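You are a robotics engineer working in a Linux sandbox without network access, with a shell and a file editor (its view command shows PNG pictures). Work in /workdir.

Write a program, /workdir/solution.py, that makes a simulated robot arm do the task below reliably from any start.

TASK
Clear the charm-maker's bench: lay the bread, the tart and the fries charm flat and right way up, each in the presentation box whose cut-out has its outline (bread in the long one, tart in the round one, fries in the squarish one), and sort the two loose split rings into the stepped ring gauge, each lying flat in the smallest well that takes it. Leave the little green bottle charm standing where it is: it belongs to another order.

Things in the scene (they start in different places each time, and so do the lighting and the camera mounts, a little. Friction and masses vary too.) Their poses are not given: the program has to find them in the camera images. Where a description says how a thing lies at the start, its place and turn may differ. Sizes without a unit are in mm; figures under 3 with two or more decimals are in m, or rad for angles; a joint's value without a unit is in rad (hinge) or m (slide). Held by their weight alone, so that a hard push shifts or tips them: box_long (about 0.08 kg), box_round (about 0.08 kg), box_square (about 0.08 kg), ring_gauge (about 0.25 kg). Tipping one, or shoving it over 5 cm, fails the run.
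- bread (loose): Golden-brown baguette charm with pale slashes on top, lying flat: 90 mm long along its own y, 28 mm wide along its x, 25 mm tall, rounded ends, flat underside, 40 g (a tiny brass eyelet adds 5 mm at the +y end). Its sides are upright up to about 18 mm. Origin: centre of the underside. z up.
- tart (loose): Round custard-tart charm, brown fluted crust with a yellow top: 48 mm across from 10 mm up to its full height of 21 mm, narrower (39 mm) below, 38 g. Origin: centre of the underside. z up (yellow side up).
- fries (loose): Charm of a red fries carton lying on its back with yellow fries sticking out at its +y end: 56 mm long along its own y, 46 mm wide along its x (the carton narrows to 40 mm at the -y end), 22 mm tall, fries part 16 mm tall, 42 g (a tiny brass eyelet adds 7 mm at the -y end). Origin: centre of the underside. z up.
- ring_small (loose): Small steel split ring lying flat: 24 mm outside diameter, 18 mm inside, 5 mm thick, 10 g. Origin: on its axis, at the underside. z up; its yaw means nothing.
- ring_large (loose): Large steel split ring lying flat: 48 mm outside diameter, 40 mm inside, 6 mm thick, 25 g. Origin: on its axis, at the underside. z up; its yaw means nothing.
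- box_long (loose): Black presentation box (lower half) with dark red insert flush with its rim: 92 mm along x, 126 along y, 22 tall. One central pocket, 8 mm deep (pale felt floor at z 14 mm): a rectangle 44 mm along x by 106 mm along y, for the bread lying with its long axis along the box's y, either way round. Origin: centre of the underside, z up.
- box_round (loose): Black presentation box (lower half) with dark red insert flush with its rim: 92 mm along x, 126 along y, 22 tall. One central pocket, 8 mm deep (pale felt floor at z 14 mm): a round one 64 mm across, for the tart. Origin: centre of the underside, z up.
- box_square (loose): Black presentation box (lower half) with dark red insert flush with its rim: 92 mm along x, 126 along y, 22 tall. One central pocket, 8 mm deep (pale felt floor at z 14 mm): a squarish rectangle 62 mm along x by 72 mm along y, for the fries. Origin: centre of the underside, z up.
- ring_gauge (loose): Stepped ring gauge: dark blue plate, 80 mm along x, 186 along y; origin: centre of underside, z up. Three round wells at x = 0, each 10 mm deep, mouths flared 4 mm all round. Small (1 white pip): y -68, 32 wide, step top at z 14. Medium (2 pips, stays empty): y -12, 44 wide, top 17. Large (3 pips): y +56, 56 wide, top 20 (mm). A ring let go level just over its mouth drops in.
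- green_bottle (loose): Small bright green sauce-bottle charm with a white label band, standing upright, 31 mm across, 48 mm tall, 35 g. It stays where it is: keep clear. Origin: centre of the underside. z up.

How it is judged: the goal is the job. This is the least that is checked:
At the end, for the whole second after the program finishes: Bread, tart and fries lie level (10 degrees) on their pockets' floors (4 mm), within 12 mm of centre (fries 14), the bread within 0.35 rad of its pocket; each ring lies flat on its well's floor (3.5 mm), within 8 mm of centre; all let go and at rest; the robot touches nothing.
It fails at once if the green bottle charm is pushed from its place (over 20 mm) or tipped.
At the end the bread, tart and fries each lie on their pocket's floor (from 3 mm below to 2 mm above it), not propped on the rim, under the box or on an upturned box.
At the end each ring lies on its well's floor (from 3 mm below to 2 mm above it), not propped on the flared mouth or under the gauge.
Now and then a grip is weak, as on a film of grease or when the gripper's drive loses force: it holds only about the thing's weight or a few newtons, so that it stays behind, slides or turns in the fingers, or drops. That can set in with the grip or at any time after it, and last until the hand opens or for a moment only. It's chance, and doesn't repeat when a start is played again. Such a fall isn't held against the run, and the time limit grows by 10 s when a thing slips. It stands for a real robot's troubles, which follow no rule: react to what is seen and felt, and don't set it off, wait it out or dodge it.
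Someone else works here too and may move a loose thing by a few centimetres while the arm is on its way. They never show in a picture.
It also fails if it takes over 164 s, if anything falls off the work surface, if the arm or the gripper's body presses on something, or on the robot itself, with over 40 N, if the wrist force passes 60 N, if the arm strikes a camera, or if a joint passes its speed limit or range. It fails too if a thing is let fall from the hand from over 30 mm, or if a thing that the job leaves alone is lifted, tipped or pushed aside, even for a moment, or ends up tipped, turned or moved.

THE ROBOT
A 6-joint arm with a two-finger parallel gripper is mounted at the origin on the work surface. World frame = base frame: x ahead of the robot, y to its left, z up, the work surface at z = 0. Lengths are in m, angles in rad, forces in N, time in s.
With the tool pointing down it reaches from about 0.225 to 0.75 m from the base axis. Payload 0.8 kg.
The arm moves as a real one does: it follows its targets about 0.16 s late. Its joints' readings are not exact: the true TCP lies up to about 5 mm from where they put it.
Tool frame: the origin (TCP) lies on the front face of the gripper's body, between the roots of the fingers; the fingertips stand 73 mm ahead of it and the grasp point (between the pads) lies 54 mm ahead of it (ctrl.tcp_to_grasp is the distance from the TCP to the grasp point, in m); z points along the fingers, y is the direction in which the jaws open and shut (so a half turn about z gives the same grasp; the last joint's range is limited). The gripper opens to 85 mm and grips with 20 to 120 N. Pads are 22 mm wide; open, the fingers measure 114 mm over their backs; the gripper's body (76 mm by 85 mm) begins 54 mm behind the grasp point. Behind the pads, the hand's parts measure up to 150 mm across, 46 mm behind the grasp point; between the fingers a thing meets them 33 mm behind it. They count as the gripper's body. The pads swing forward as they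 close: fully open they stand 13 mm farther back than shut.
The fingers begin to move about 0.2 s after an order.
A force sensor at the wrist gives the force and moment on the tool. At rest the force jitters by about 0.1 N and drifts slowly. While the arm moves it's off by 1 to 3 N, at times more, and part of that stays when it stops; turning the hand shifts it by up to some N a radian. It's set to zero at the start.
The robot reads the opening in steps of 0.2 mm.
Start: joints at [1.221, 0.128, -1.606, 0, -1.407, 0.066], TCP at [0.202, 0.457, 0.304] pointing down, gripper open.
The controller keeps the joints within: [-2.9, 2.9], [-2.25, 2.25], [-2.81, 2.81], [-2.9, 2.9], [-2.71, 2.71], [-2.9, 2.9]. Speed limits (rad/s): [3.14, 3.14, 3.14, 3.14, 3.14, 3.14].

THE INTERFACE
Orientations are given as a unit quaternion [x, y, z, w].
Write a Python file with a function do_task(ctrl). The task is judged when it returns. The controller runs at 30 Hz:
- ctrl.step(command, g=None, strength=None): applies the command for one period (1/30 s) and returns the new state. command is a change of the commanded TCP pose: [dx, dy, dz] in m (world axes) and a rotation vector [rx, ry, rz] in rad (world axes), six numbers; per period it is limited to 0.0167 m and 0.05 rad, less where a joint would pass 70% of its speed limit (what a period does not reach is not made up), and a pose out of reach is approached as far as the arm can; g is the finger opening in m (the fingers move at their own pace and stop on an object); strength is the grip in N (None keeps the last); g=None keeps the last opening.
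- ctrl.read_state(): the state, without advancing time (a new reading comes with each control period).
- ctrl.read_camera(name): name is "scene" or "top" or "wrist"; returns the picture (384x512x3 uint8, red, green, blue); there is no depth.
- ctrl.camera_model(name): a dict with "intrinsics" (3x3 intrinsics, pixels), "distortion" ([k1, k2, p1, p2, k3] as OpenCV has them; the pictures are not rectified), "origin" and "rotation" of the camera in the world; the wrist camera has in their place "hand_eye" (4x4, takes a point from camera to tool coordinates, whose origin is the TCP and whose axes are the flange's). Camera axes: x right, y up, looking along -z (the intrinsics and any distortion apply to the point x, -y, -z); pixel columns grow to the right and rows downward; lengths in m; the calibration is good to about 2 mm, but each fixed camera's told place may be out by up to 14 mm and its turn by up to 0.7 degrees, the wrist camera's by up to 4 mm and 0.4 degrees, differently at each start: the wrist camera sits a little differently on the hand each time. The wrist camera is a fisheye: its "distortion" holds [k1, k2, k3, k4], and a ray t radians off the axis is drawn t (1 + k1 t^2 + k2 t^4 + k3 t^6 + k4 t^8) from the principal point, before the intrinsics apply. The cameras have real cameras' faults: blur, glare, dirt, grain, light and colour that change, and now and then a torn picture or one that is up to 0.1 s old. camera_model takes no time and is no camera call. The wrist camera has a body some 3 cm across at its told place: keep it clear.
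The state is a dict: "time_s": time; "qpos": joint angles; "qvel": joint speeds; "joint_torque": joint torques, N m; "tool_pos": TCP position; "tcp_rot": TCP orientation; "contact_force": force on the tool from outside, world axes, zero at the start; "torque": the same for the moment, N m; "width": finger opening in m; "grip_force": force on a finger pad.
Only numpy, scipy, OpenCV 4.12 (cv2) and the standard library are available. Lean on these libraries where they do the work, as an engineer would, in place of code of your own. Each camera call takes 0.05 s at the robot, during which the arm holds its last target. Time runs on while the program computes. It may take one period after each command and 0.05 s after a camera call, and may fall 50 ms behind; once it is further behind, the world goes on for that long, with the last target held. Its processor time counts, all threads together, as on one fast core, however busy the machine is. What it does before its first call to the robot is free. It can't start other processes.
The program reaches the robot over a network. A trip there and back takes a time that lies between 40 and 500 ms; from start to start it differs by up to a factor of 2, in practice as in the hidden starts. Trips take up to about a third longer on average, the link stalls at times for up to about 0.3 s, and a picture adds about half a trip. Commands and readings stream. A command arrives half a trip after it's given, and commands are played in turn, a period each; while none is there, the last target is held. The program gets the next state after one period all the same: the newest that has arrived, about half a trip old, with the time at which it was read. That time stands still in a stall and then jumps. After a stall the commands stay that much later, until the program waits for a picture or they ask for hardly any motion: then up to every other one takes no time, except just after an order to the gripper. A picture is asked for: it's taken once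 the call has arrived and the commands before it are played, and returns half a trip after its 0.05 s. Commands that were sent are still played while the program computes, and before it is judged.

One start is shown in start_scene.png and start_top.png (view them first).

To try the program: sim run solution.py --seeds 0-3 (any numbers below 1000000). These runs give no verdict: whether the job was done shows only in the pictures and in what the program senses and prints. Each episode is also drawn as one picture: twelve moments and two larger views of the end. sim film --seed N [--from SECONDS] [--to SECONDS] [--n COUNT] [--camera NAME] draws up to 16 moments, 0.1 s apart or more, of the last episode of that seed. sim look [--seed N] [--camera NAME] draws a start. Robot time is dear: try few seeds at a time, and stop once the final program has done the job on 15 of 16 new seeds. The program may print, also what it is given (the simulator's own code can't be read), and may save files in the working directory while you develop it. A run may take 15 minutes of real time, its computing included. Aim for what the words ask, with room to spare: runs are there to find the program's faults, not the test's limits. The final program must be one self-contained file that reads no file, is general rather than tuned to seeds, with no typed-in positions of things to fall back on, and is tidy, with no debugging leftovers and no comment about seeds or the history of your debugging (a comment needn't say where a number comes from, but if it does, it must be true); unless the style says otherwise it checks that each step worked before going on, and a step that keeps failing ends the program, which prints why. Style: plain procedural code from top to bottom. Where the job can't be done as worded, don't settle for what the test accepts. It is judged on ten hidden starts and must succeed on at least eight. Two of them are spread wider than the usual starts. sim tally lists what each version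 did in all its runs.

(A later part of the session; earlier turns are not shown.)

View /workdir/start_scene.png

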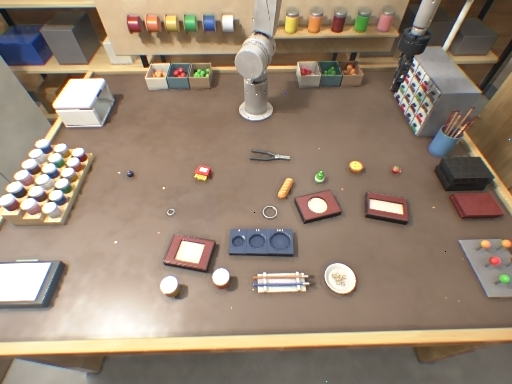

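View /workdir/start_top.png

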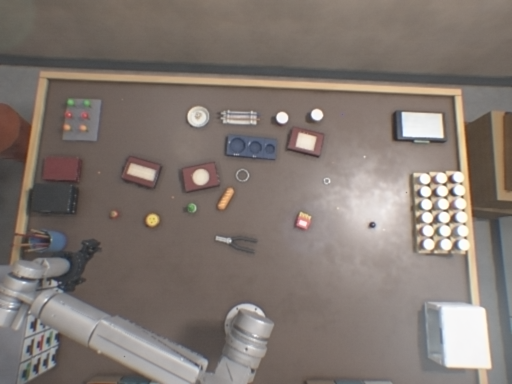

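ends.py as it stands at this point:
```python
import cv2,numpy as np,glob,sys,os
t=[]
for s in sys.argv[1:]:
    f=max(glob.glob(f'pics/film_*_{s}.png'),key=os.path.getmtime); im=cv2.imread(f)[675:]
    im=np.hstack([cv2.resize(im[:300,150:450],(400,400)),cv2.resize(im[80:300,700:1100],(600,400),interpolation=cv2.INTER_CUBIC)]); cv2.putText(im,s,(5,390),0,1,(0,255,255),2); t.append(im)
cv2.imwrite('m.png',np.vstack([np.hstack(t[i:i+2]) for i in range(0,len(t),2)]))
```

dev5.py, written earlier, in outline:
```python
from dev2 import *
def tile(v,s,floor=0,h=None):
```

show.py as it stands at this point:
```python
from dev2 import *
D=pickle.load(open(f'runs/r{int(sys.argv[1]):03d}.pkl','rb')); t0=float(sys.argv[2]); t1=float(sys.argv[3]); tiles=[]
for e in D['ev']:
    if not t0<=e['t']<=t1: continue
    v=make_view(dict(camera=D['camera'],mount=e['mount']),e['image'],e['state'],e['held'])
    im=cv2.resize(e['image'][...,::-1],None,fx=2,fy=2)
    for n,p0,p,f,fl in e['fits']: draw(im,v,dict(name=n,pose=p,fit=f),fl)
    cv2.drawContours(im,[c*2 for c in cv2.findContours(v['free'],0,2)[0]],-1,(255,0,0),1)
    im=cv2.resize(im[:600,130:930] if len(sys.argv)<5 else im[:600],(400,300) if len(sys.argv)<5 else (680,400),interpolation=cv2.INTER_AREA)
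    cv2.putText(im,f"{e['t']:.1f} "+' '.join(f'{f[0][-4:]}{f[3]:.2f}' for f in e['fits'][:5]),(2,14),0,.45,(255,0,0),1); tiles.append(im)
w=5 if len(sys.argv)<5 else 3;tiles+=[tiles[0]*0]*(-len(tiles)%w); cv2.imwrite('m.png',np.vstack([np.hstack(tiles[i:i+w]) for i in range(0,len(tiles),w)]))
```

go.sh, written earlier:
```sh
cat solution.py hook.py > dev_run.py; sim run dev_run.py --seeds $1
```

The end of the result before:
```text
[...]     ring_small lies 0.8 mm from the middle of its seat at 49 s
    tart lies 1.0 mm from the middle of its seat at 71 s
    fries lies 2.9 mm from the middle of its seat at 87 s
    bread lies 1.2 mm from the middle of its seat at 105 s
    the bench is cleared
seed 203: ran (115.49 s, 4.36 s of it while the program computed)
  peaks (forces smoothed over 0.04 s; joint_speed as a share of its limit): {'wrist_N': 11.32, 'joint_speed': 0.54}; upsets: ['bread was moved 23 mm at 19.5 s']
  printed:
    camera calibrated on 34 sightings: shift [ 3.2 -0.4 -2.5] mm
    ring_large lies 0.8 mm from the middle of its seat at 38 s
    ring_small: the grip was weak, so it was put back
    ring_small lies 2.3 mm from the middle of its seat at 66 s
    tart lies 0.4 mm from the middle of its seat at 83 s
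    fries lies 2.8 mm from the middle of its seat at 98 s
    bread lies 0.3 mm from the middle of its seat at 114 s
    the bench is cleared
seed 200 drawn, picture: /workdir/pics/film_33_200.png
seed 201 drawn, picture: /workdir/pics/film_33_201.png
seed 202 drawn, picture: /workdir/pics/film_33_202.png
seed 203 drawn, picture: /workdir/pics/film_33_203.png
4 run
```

```bash
cd /workdir; sim run solution.py --seeds 204-207 | grep -v -e calibrated -e drawn; sim run solution.py --seeds 208-211 | grep -v -e calibrated -e drawn;  python3 ends.py 200 201 202 203 204 205 206 207
```

View /workdir/m.png

```text
seed 204: ran (95.91 s, 4.66 s of it while the program computed)
  peaks (forces smoothed over 0.04 s; joint_speed as a share of its limit): {'wrist_N': 11.53, 'joint_speed': 0.46}
  printed:
    ring_large lies 1.0 mm from the middle of its seat at 35 s
    ring_small lies 0.2 mm from the middle of its seat at 52 s
    tart lies 0.6 mm from the middle of its seat at 66 s
    fries lies 2.9 mm from the middle of its seat at 79 s
    bread lies 0.4 mm from the middle of its seat at 95 s
    the bench is cleared
seed 205: ran (110.26 s, 4.62 s of it while the program computed)
  peaks (forces smoothed over 0.04 s; joint_speed as a share of its limit): {'wrist_N': 12.02, 'joint_speed': 0.57}; upsets: ['bread was moved 21 mm at 12.0 s']
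  printed:
    ring_large lies 1.1 mm from the middle of its seat at 40 s
    ring_small lies 0.9 mm from the middle of its seat at 56 s
    tart lies 1.4 mm from the middle of its seat at 71 s
    fries: it slipped out of the fingers
    fries lies 1.9 mm from the middle of its seat at 92 s
    bread lies 0.3 mm from the middle of its seat at 109 s
    the bench is cleared
seed 206: ran (102.97 s, 4.71 s of it while the program computed)
  peaks (forces smoothed over 0.04 s; joint_speed as a share of its limit): {'wrist_N': 11.95, 'joint_speed': 0.57}; upsets: ['bread was moved 22 mm at 19.3 s']
  printed:
    ring_large lies 1.3 mm from the middle of its seat at 41 s
    ring_small lies 0.5 mm from the middle of its seat at 56 s
    tart lies 0.5 mm from the middle of its seat at 71 s
    fries lies 2.1 mm from the middle of its seat at 86 s
    bread lies 0.5 mm from the middle of its seat at 102 s
    the bench is cleared
seed 207: ran (105.36 s, 4.53 s of it while the program computed)
  peaks (forces smoothed over 0.04 s; joint_speed as a share of its limit): {'wrist_N': 11.91, 'joint_speed': 0.43}; upsets: ['bread was moved 16 mm at 10.8 s']
  printed:
    ring_large lies 0.5 mm from the middle of its seat at 37 s
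    ring_small lies 2.3 mm from the middle of its seat at 57 s
    tart: it slipped out of the fingers
    tart lies 0.3 mm from the middle of its seat at 74 s
    fries lies 2.8 mm from the middle of its seat at 89 s
    bread lies 0.9 mm from the middle of its seat at 104 s
    the bench is cleared
4 run
seed 208: ran (106.38 s, 4.22 s of it while the program computed)
  peaks (forces smoothed over 0.04 s; joint_speed as a share of its limit): {'wrist_N': 11.54, 'joint_speed': 0.48}
  printed:
    ring_large lies 1.0 mm from the middle of its seat at 33 s
    ring_small lies 1.6 mm from the middle of its seat at 53 s
    tart lies 1.3 mm from the middle of its seat at 68 s
    fries lies 3.1 mm from the middle of its seat at 83 s
    bread: the grip was weak, so it was put back
    bread lies 1.4 mm from the middle of its seat at 105 s
    the bench is cleared
seed 209: ran (125.0 s, 4.92 s of it while the program computed)
  peaks (forces smoothed over 0.04 s; joint_speed as a share of its limit): {'wrist_N': 14.06, 'joint_speed': 0.51}
  printed:
    ring_large lies 0.3 mm from the middle of its seat at 46 s
    ring_small lies 0.2 mm from the middle of its seat at 65 s
    tart lies 0.2 mm from the middle of its seat at 81 s
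    fries lies 2.3 mm from the middle of its seat at 97 s
    bread: the grip was weak, so it was put back
    bread lies 0.5 mm from the middle of its seat at 124 s
    the bench is cleared
seed 210: ran (98.19 s, 4.22 s of it while the program computed)
  peaks (forces smoothed over 0.04 s; joint_speed as a share of its limit): {'wrist_N': 11.32, 'joint_speed': 0.51}; upsets: ['bread was moved 23 mm at 11.6 s']
  printed:
    ring_large lies 1.0 mm from the middle of its seat at 34 s
    ring_small lies 1.1 mm from the middle of its seat at 49 s
    tart lies 0.5 mm from the middle of its seat at 65 s
    fries lies 2.6 mm from the middle of its seat at 81 s
    bread lies 0.6 mm from the middle of its seat at 97 s
    the bench is cleared
seed 211: ran (105.23 s, 4.19 s of it while the program computed)
  peaks (forces smoothed over 0.04 s; joint_speed as a share of its limit): {'wrist_N': 12.22, 'joint_speed': 0.48}; upsets: ['bread was moved 22 mm at 17.2 s']
  printed:
    ring_large lies 1.1 mm from the middle of its seat at 39 s
    ring_small lies 1.0 mm from the middle of its seat at 55 s
    tart lies 0.4 mm from the middle of its seat at 69 s
    fries lies 2.8 mm from the middle of its seat at 84 s
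    bread lies 1.1 mm from the middle of its seat at 104 s
    the bench is cleared
4 run
```

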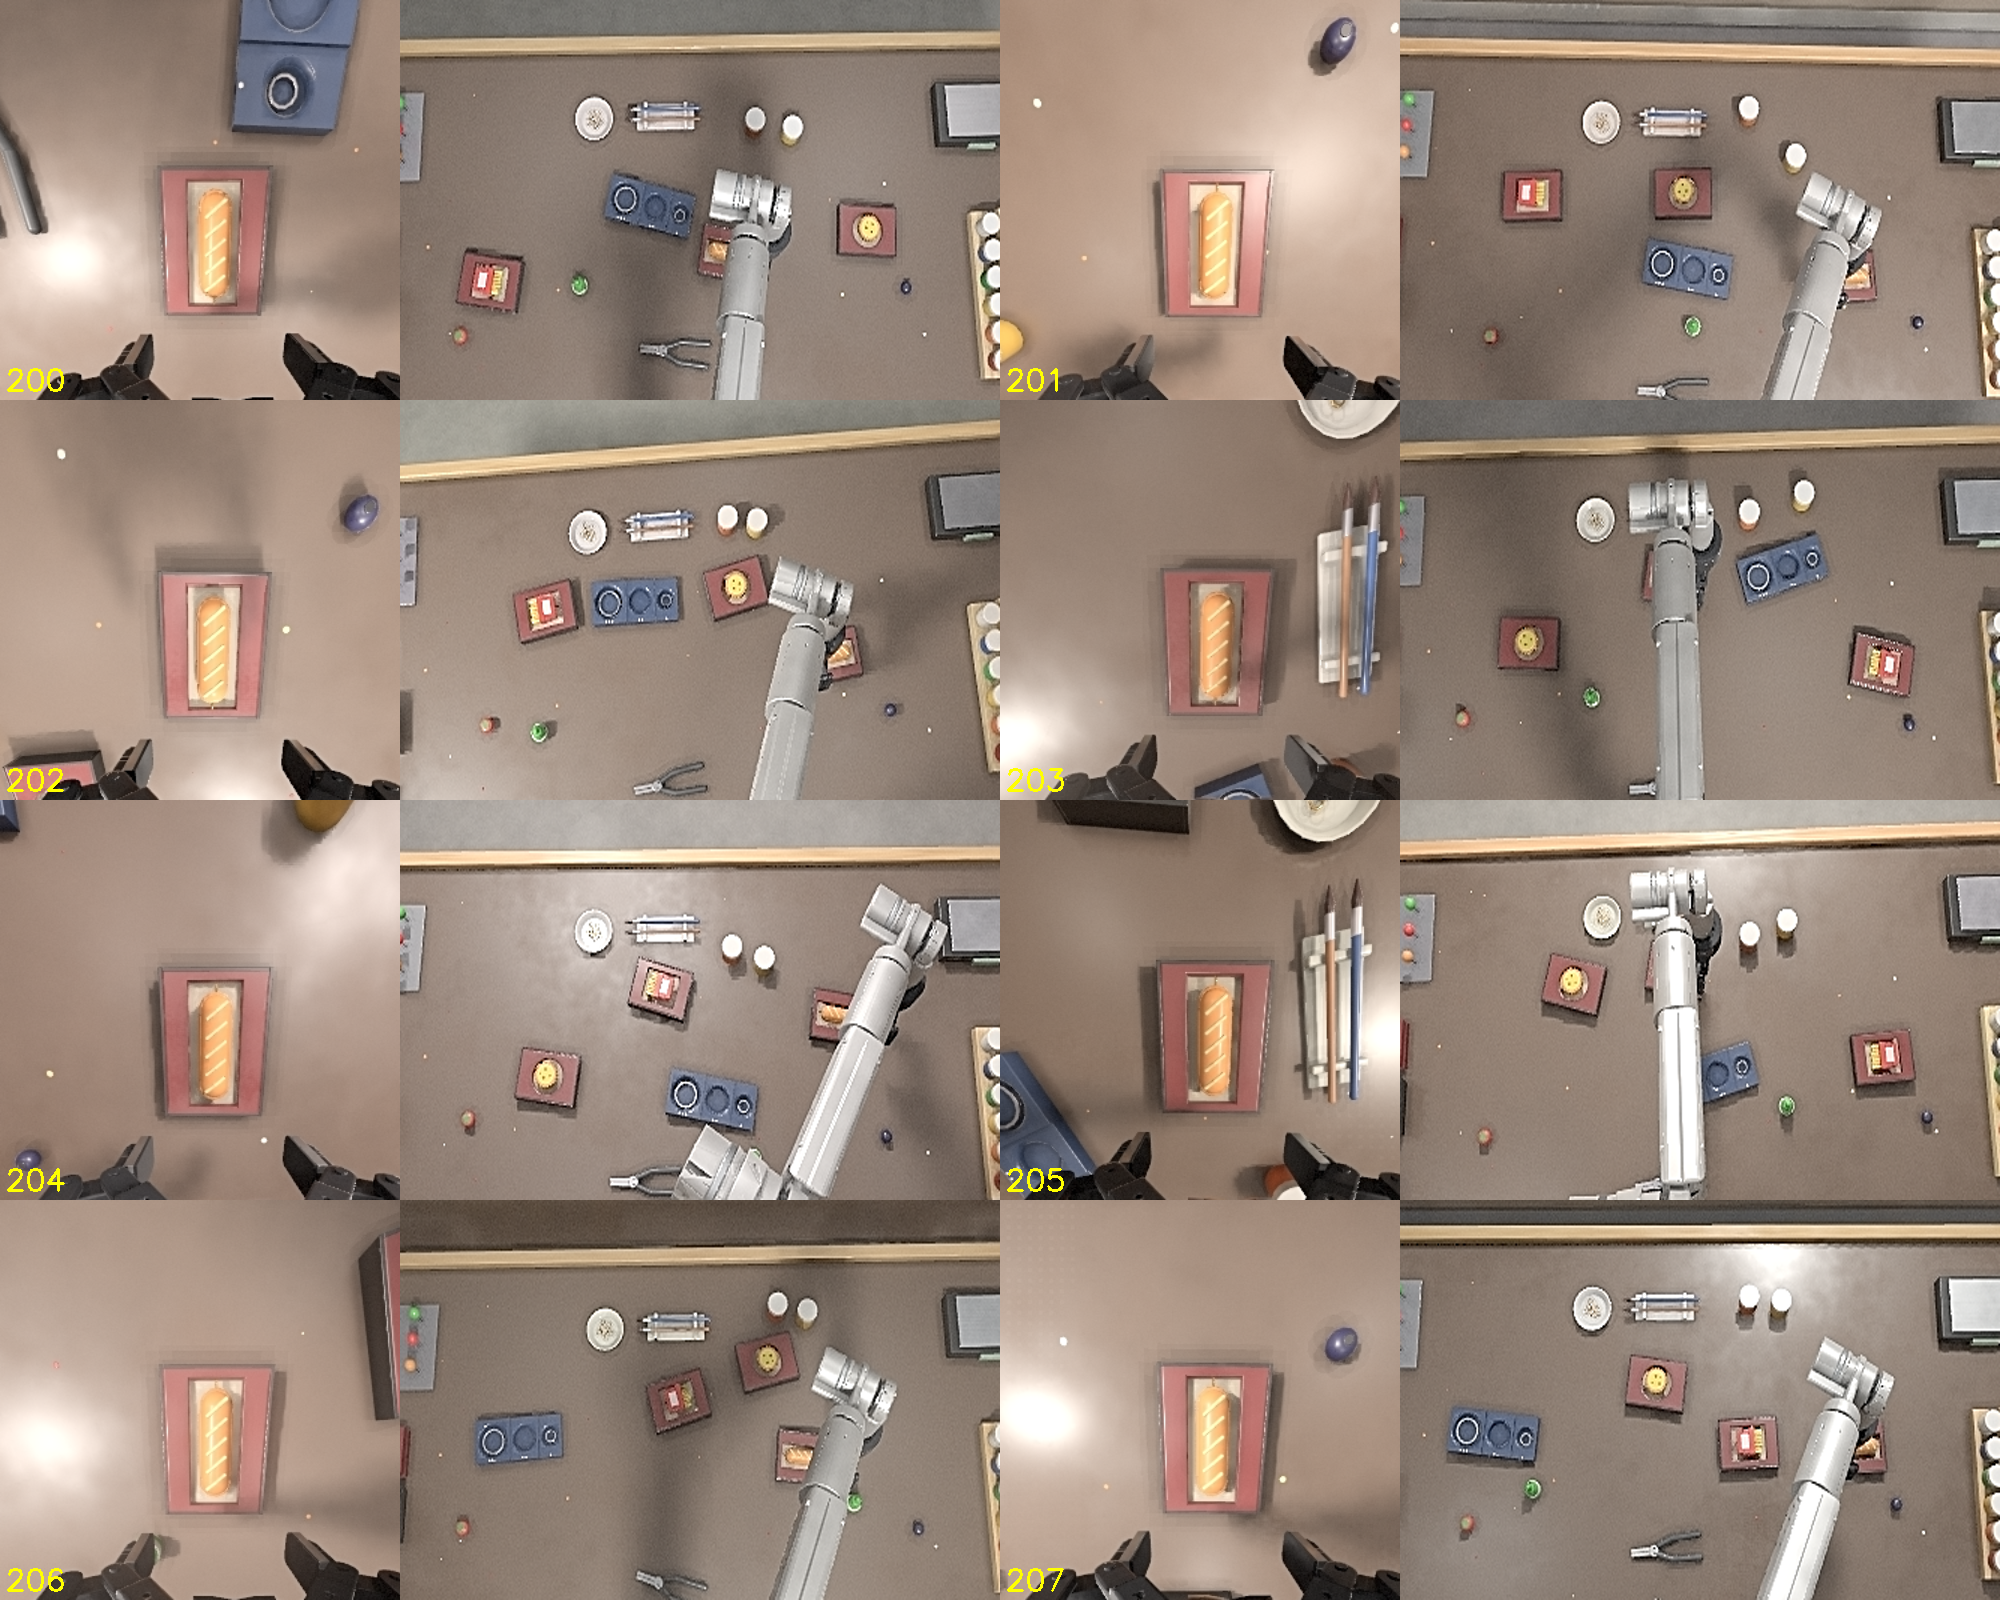

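```bash
cd /workdir; sim run solution.py --seeds 212-215 | grep -v -e calibrated -e drawn;  python3 ends.py 208 209 210 211 212 213 214 215; sim tally | tail -40; awk 'length>120' solution.py; grep -n -i -e seed -e pickle -e 'open(' solution.py
```

View /workdir/m.png

```text
seed 212: ran (95.54 s, 4.17 s of it while the program computed)
  peaks (forces smoothed over 0.04 s; joint_speed as a share of its limit): {'wrist_N': 14.62, 'joint_speed': 0.46}
  printed:
    ring_large lies 0.0 mm from the middle of its seat at 34 s
    ring_small lies 1.3 mm from the middle of its seat at 53 s
    tart lies 1.2 mm from the middle of its seat at 67 s
    fries lies 3.1 mm from the middle of its seat at 80 s
    bread lies 0.6 mm from the middle of its seat at 94 s
    the bench is cleared
seed 213: ran (22.77 s, 3.95 s of it while the program computed)
  peaks (forces smoothed over 0.04 s; joint_speed as a share of its limit): {'wrist_N': 1.71, 'joint_speed': 0.38}
  printed:
    stopped: cannot find bread
seed 214: ran (124.07 s, 4.6 s of it while the program computed)
  peaks (forces smoothed over 0.04 s; joint_speed as a share of its limit): {'wrist_N': 12.43, 'joint_speed': 0.5}; upsets: ['bread was moved 24 mm at 54.8 s']
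  printed:
    ring_large lies 1.1 mm from the middle of its seat at 35 s
    ring_small lies 0.3 mm from the middle of its seat at 54 s
    tart is not where it was: searching the bench
    stopped: cannot get a clear view of tart
seed 215: ran (124.02 s, 4.32 s of it while the program computed)
  peaks (forces smoothed over 0.04 s; joint_speed as a share of its limit): {'wrist_N': 11.41, 'joint_speed': 0.61}; upsets: ['bread was moved 25 mm at 19.8 s']
  printed:
    ring_large lies 0.9 mm from the middle of its seat at 36 s
    ring_small lies 1.8 mm from the middle of its seat at 57 s
    tart lies 1.1 mm from the middle of its seat at 72 s
    fries lies 3.0 mm from the middle of its seat at 87 s
    bread: the grip was weak, so it was put back
    bread: it slipped out of the fingers
    bread lies 1.1 mm from the middle of its seat at 123 s
    the bench is cleared
4 run
version 1, probe.py: 1 runs, on seeds 1; peak wrist force 2 N, highest fall 0 mm, largest shift of a thing to be left alone 0 mm
version 2, probe2.py: 3 runs, on seeds 2,5-6; peak wrist force 37 N, highest fall 0 mm, largest shift of a thing to be left alone 0 mm
version 3, dev_run.py: 1 runs, on seeds 1; peak wrist force 15 N, highest fall 9 mm, largest shift of a thing to be left alone 0 mm
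version 4, dev_run.py: 2 runs, on seeds 2-3; peak wrist force 14 N, highest fall 6 mm, largest shift of a thing to be left alone 0 mm
version 5, dev_run.py: 4 runs, on seeds 4-7; peak wrist force 16 N, highest fall 5 mm, largest shift of a thing to be left alone 0 mm
version 6, dev_run.py: 4 runs, on seeds 7-10; peak wrist force 16 N, highest fall 6 mm, largest shift of a thing to be left alone 0 mm
version 7, dev_run.py: 4 runs, on seeds 11-14; peak wrist force 16 N, highest fall 6 mm, largest shift of a thing to be left alone 0 mm
version 8, solution.py: 8 runs, on seeds 100-107; peak wrist force 16 N, highest fall 6 mm, largest shift of a thing to be left alone 0 mm
version 9, dev_run.py: 1 runs, on seeds 107; peak wrist force 2 N, highest fall 0 mm, largest shift of a thing to be left alone 0 mm
version 10, solution.py as it stands: 17 runs, on seeds 107,200-215; peak wrist force 16 N, highest fall 6 mm, largest shift of a thing to be left alone 0 mm
```

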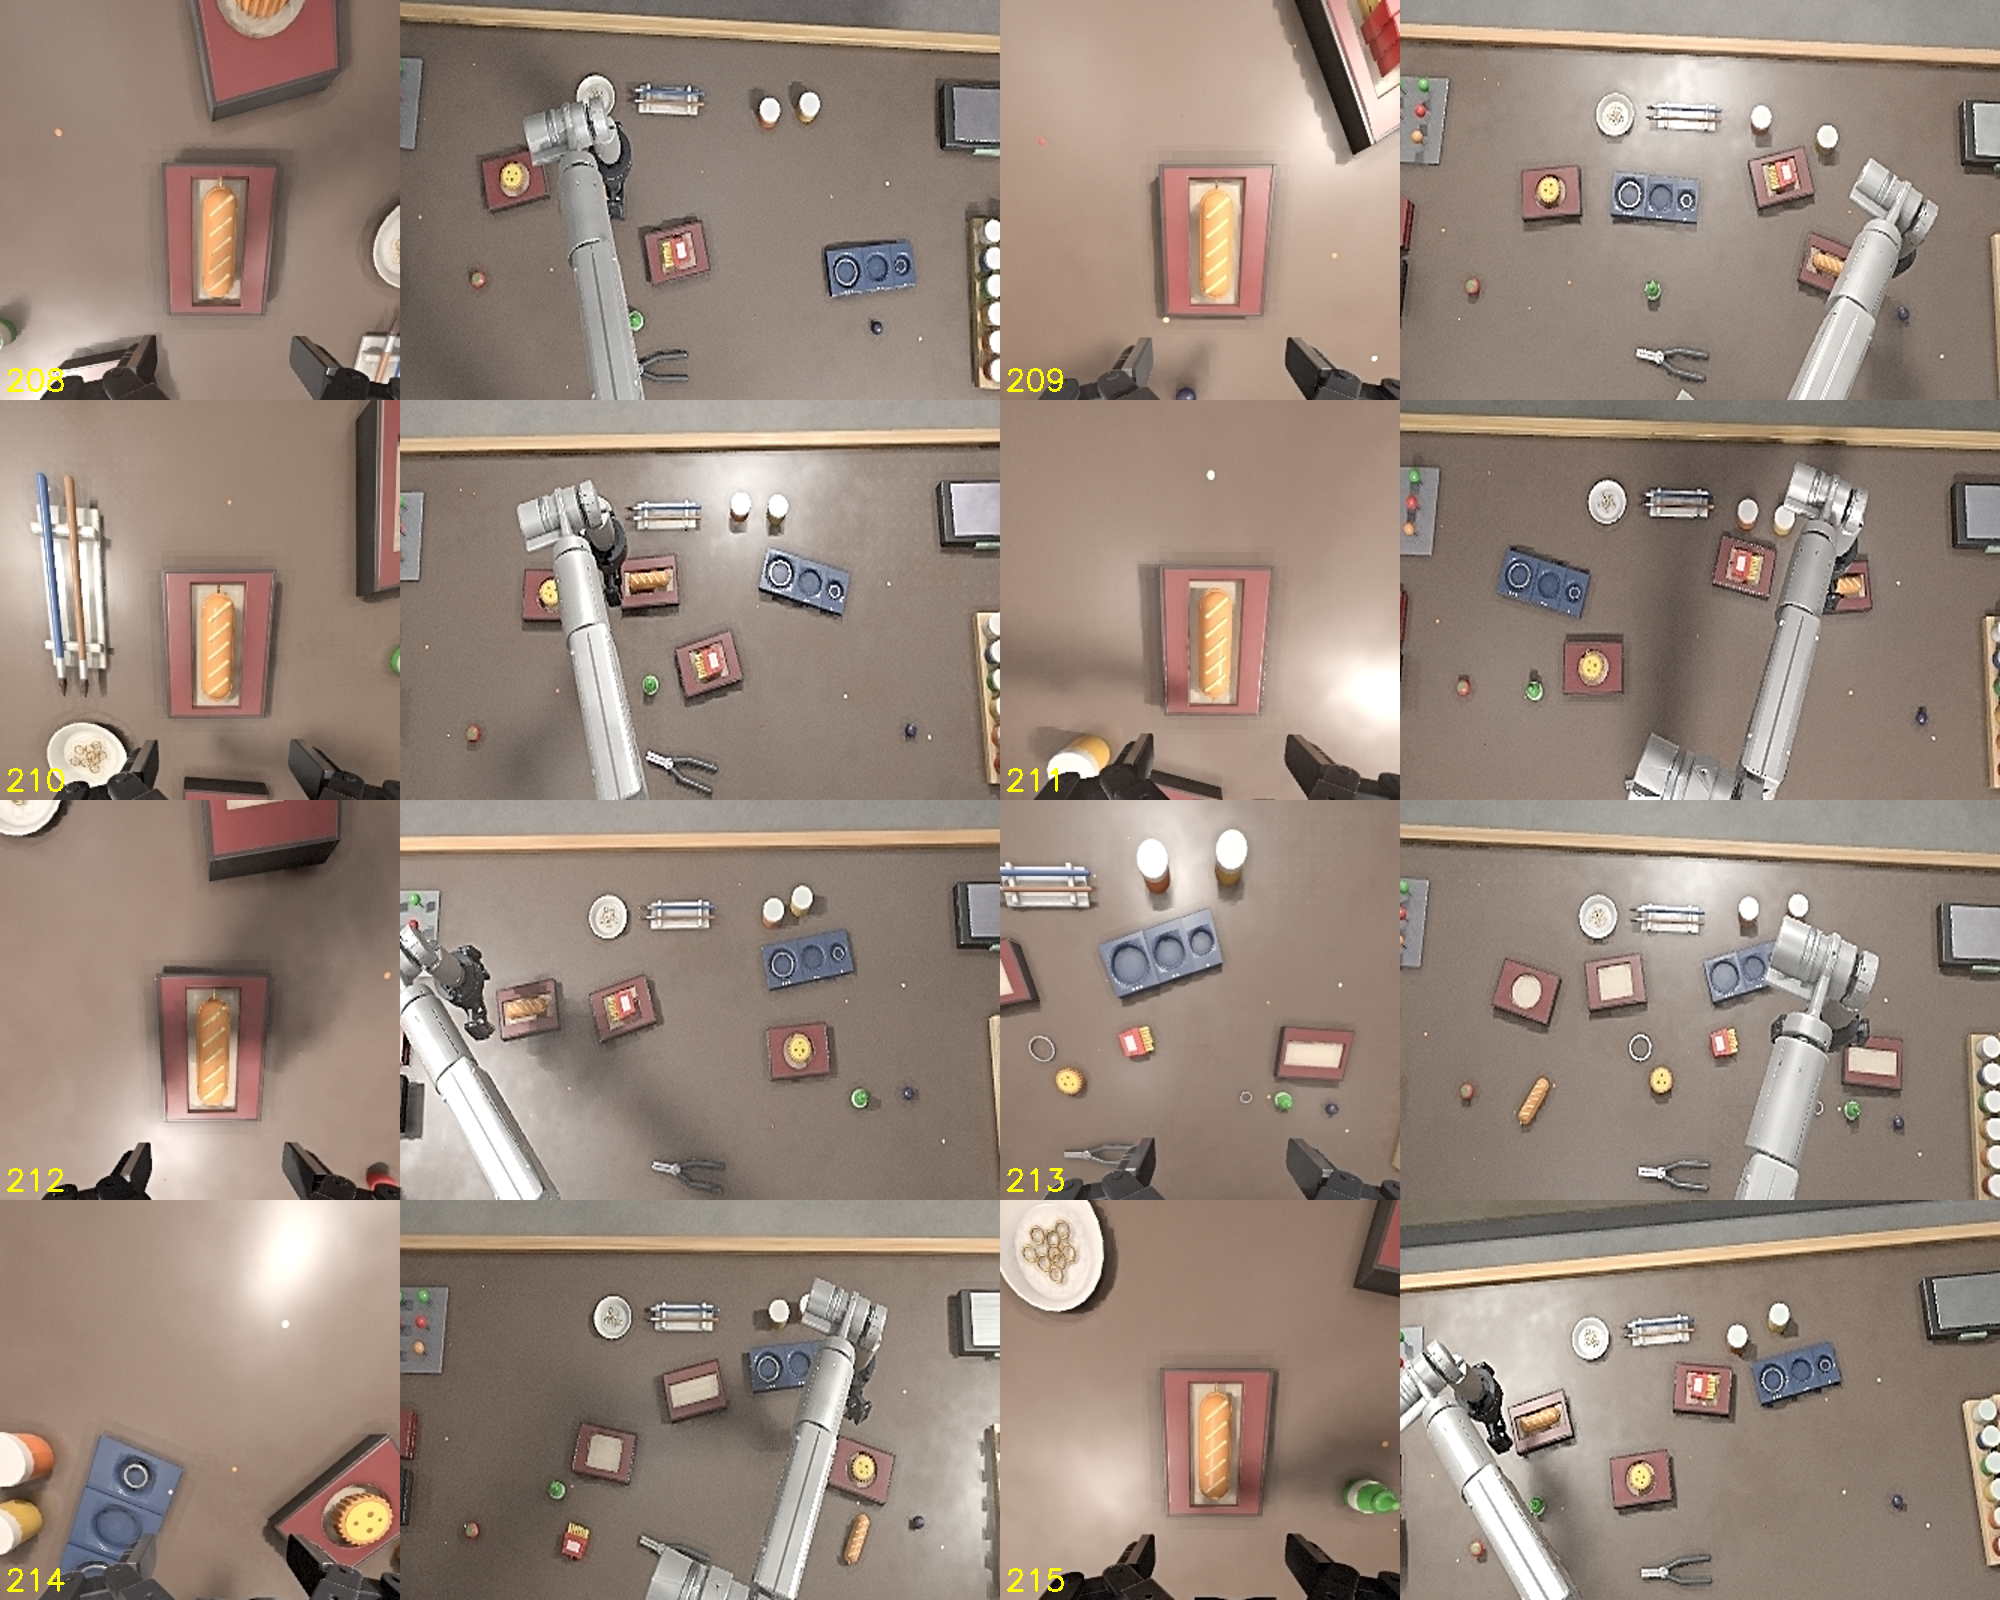

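```bash
cd /workdir; sh go.sh 213 | tail -4; sh go.sh 214 | tail -12 | cut -c1-150; cat > d10.py <<'E'
from dev5 import *
T=[]
for r,n,t0,c,fl in ((16,'bread',0,(.41,.37,0),0),(17,'tart',66,None,.014)):
    D=pickle.load(open(f'runs/r0{r}.pkl','rb'))
    for e in D['ev']:
        if e['t']<t0: continue
        v=make_view(dict(camera=D['camera'],mount=e['mount']),e['image'],e['state'])
        cc=np.array(c) if c else e['poses']['box_round']
        g=detect(v,n,cc,.06,fl,2)
        s=g[0] if g else dict(name=n,pose=cc,fit=0,likeness=0); s['tag']=f"{e['t']:.0f}"; T.append(tile(v,s,fl))
sheet(T[:40],'m.png',8)
E
python3 d10.py
```

View /workdir/m.png

```text
    stopped: cannot find bread
    runs/r016.pkl
seed 213 drawn, picture: /workdir/pics/film_46_213.png
1 run
       [49.0] touch 12.2 above lowest; bench -0.0
       [50.3] fingers 21.4 24.5N
       [54.3] approach ring_gauge conf=True fit=0.98 d=[-0.2  1.2] room=0 open=9
       [56.4] touch 9.0 above lowest; bench 0.2
       [57.5] fingers 36.0 0.0N
    ring_small lies 2.6 mm from the middle of its seat at 59 s
    tart is not where it was: searching the bench
    tart is not where it was: searching the bench
    stopped: cannot get a clear view of tart
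    runs/r017.pkl
seed 214 drawn, picture: /workdir/pics/film_47_214.png
1 run
```

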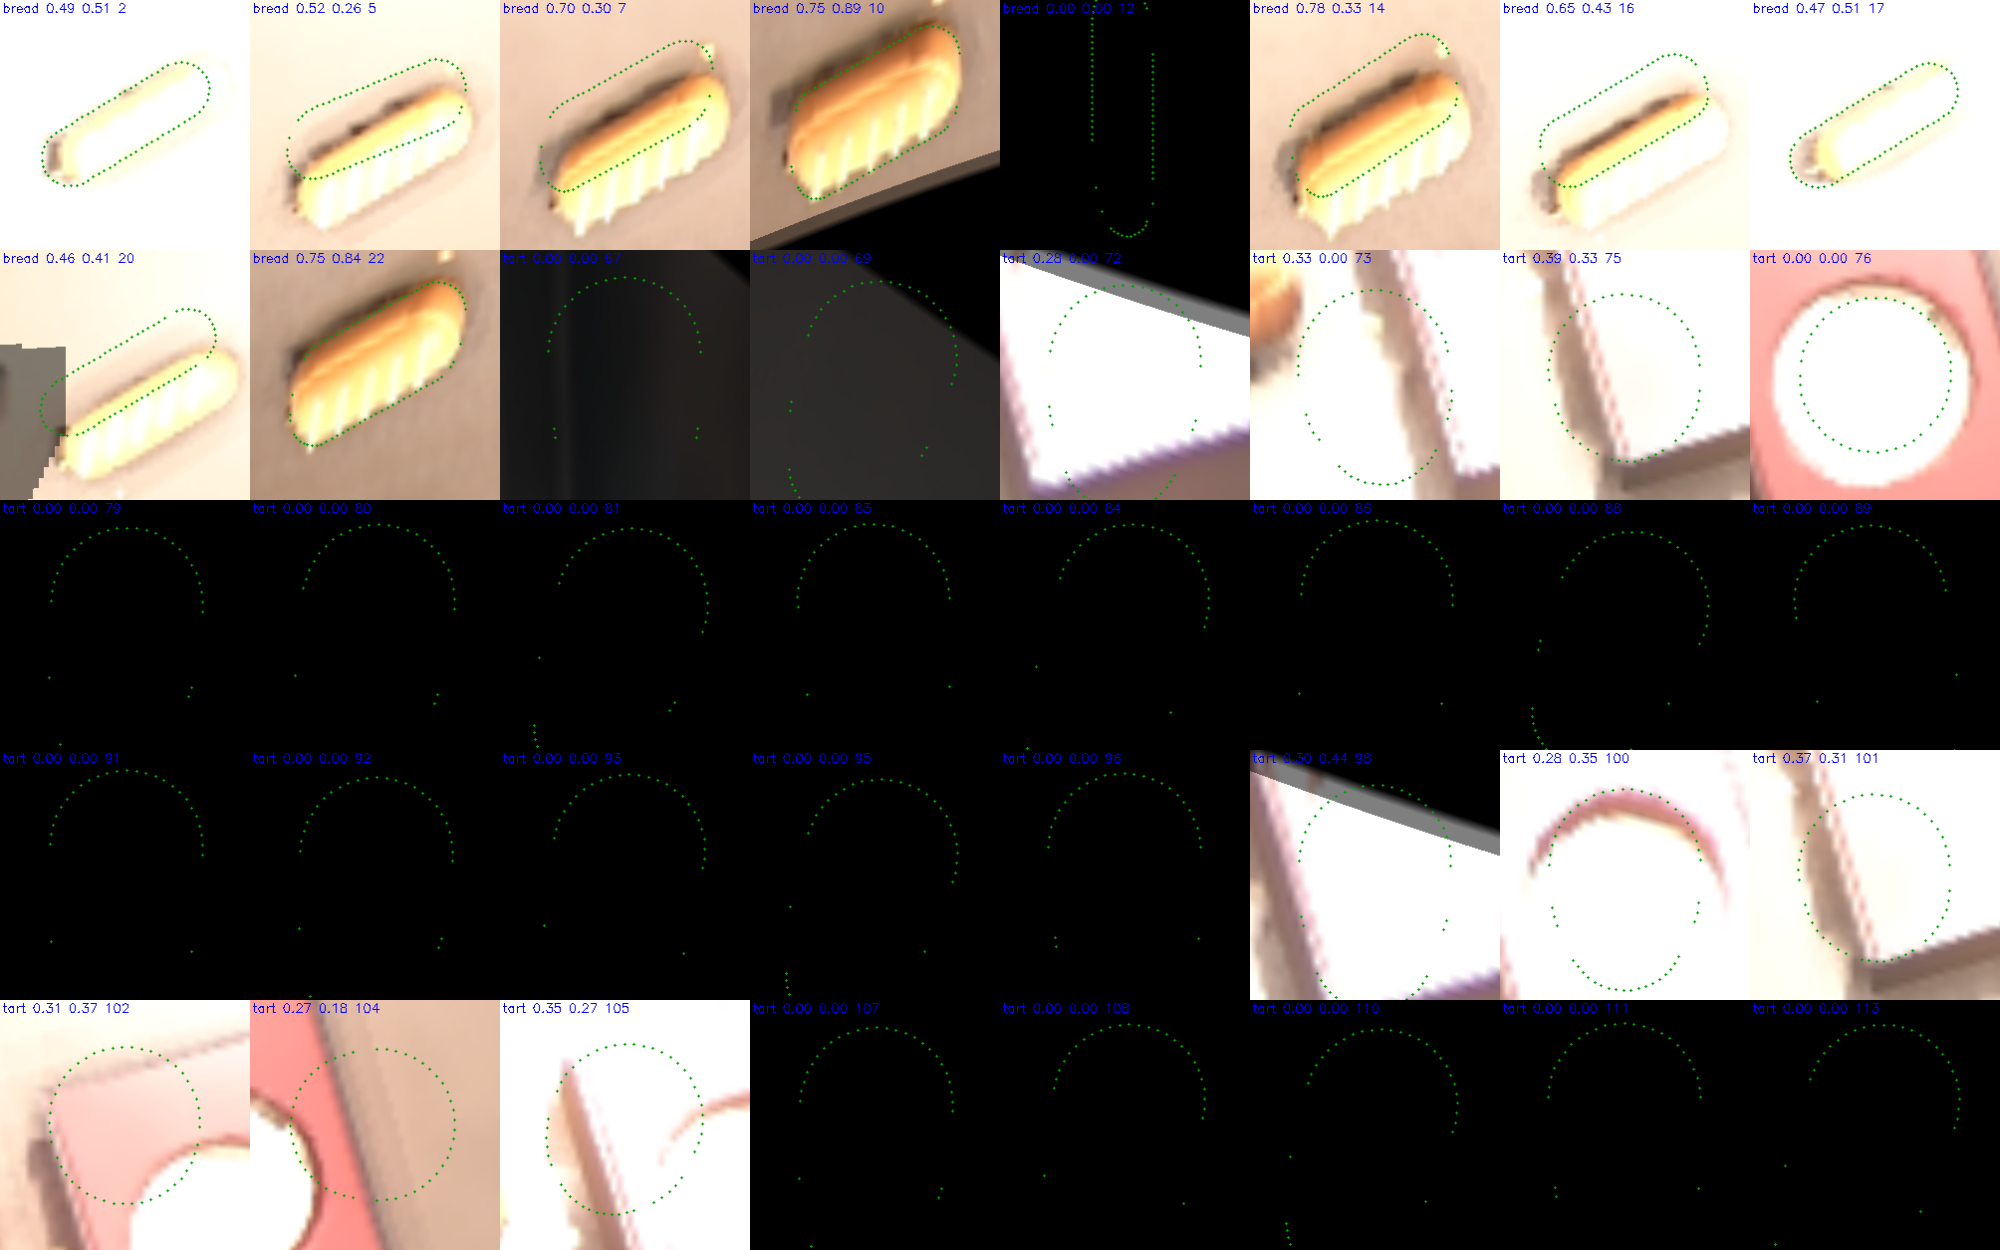

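```bash
cd /workdir; python3 show.py 17 60 97; cp m.png ma.png; for s in 213 214 107; do sim look --seed $s --camera top; sim look --seed $s --camera scene; done; python3 - <<'E'
import cv2,glob,os,numpy as np
f=sorted(glob.glob('pics/look_*.png'),key=os.path.getmtime)[-6:]; im=[cv2.imread(x) for x in f]
cv2.imwrite('m.png',np.vstack([np.hstack(im[0::2]),np.hstack(im[1::2])]))
E
```

View /workdir/ma.png

View /workdir/m.png

```text
picture: /workdir/pics/look_9.png
picture: /workdir/pics/look_10.png
picture: /workdir/pics/look_11.png
picture: /workdir/pics/look_12.png
picture: /workdir/pics/look_13.png
picture: /workdir/pics/look_14.png
```

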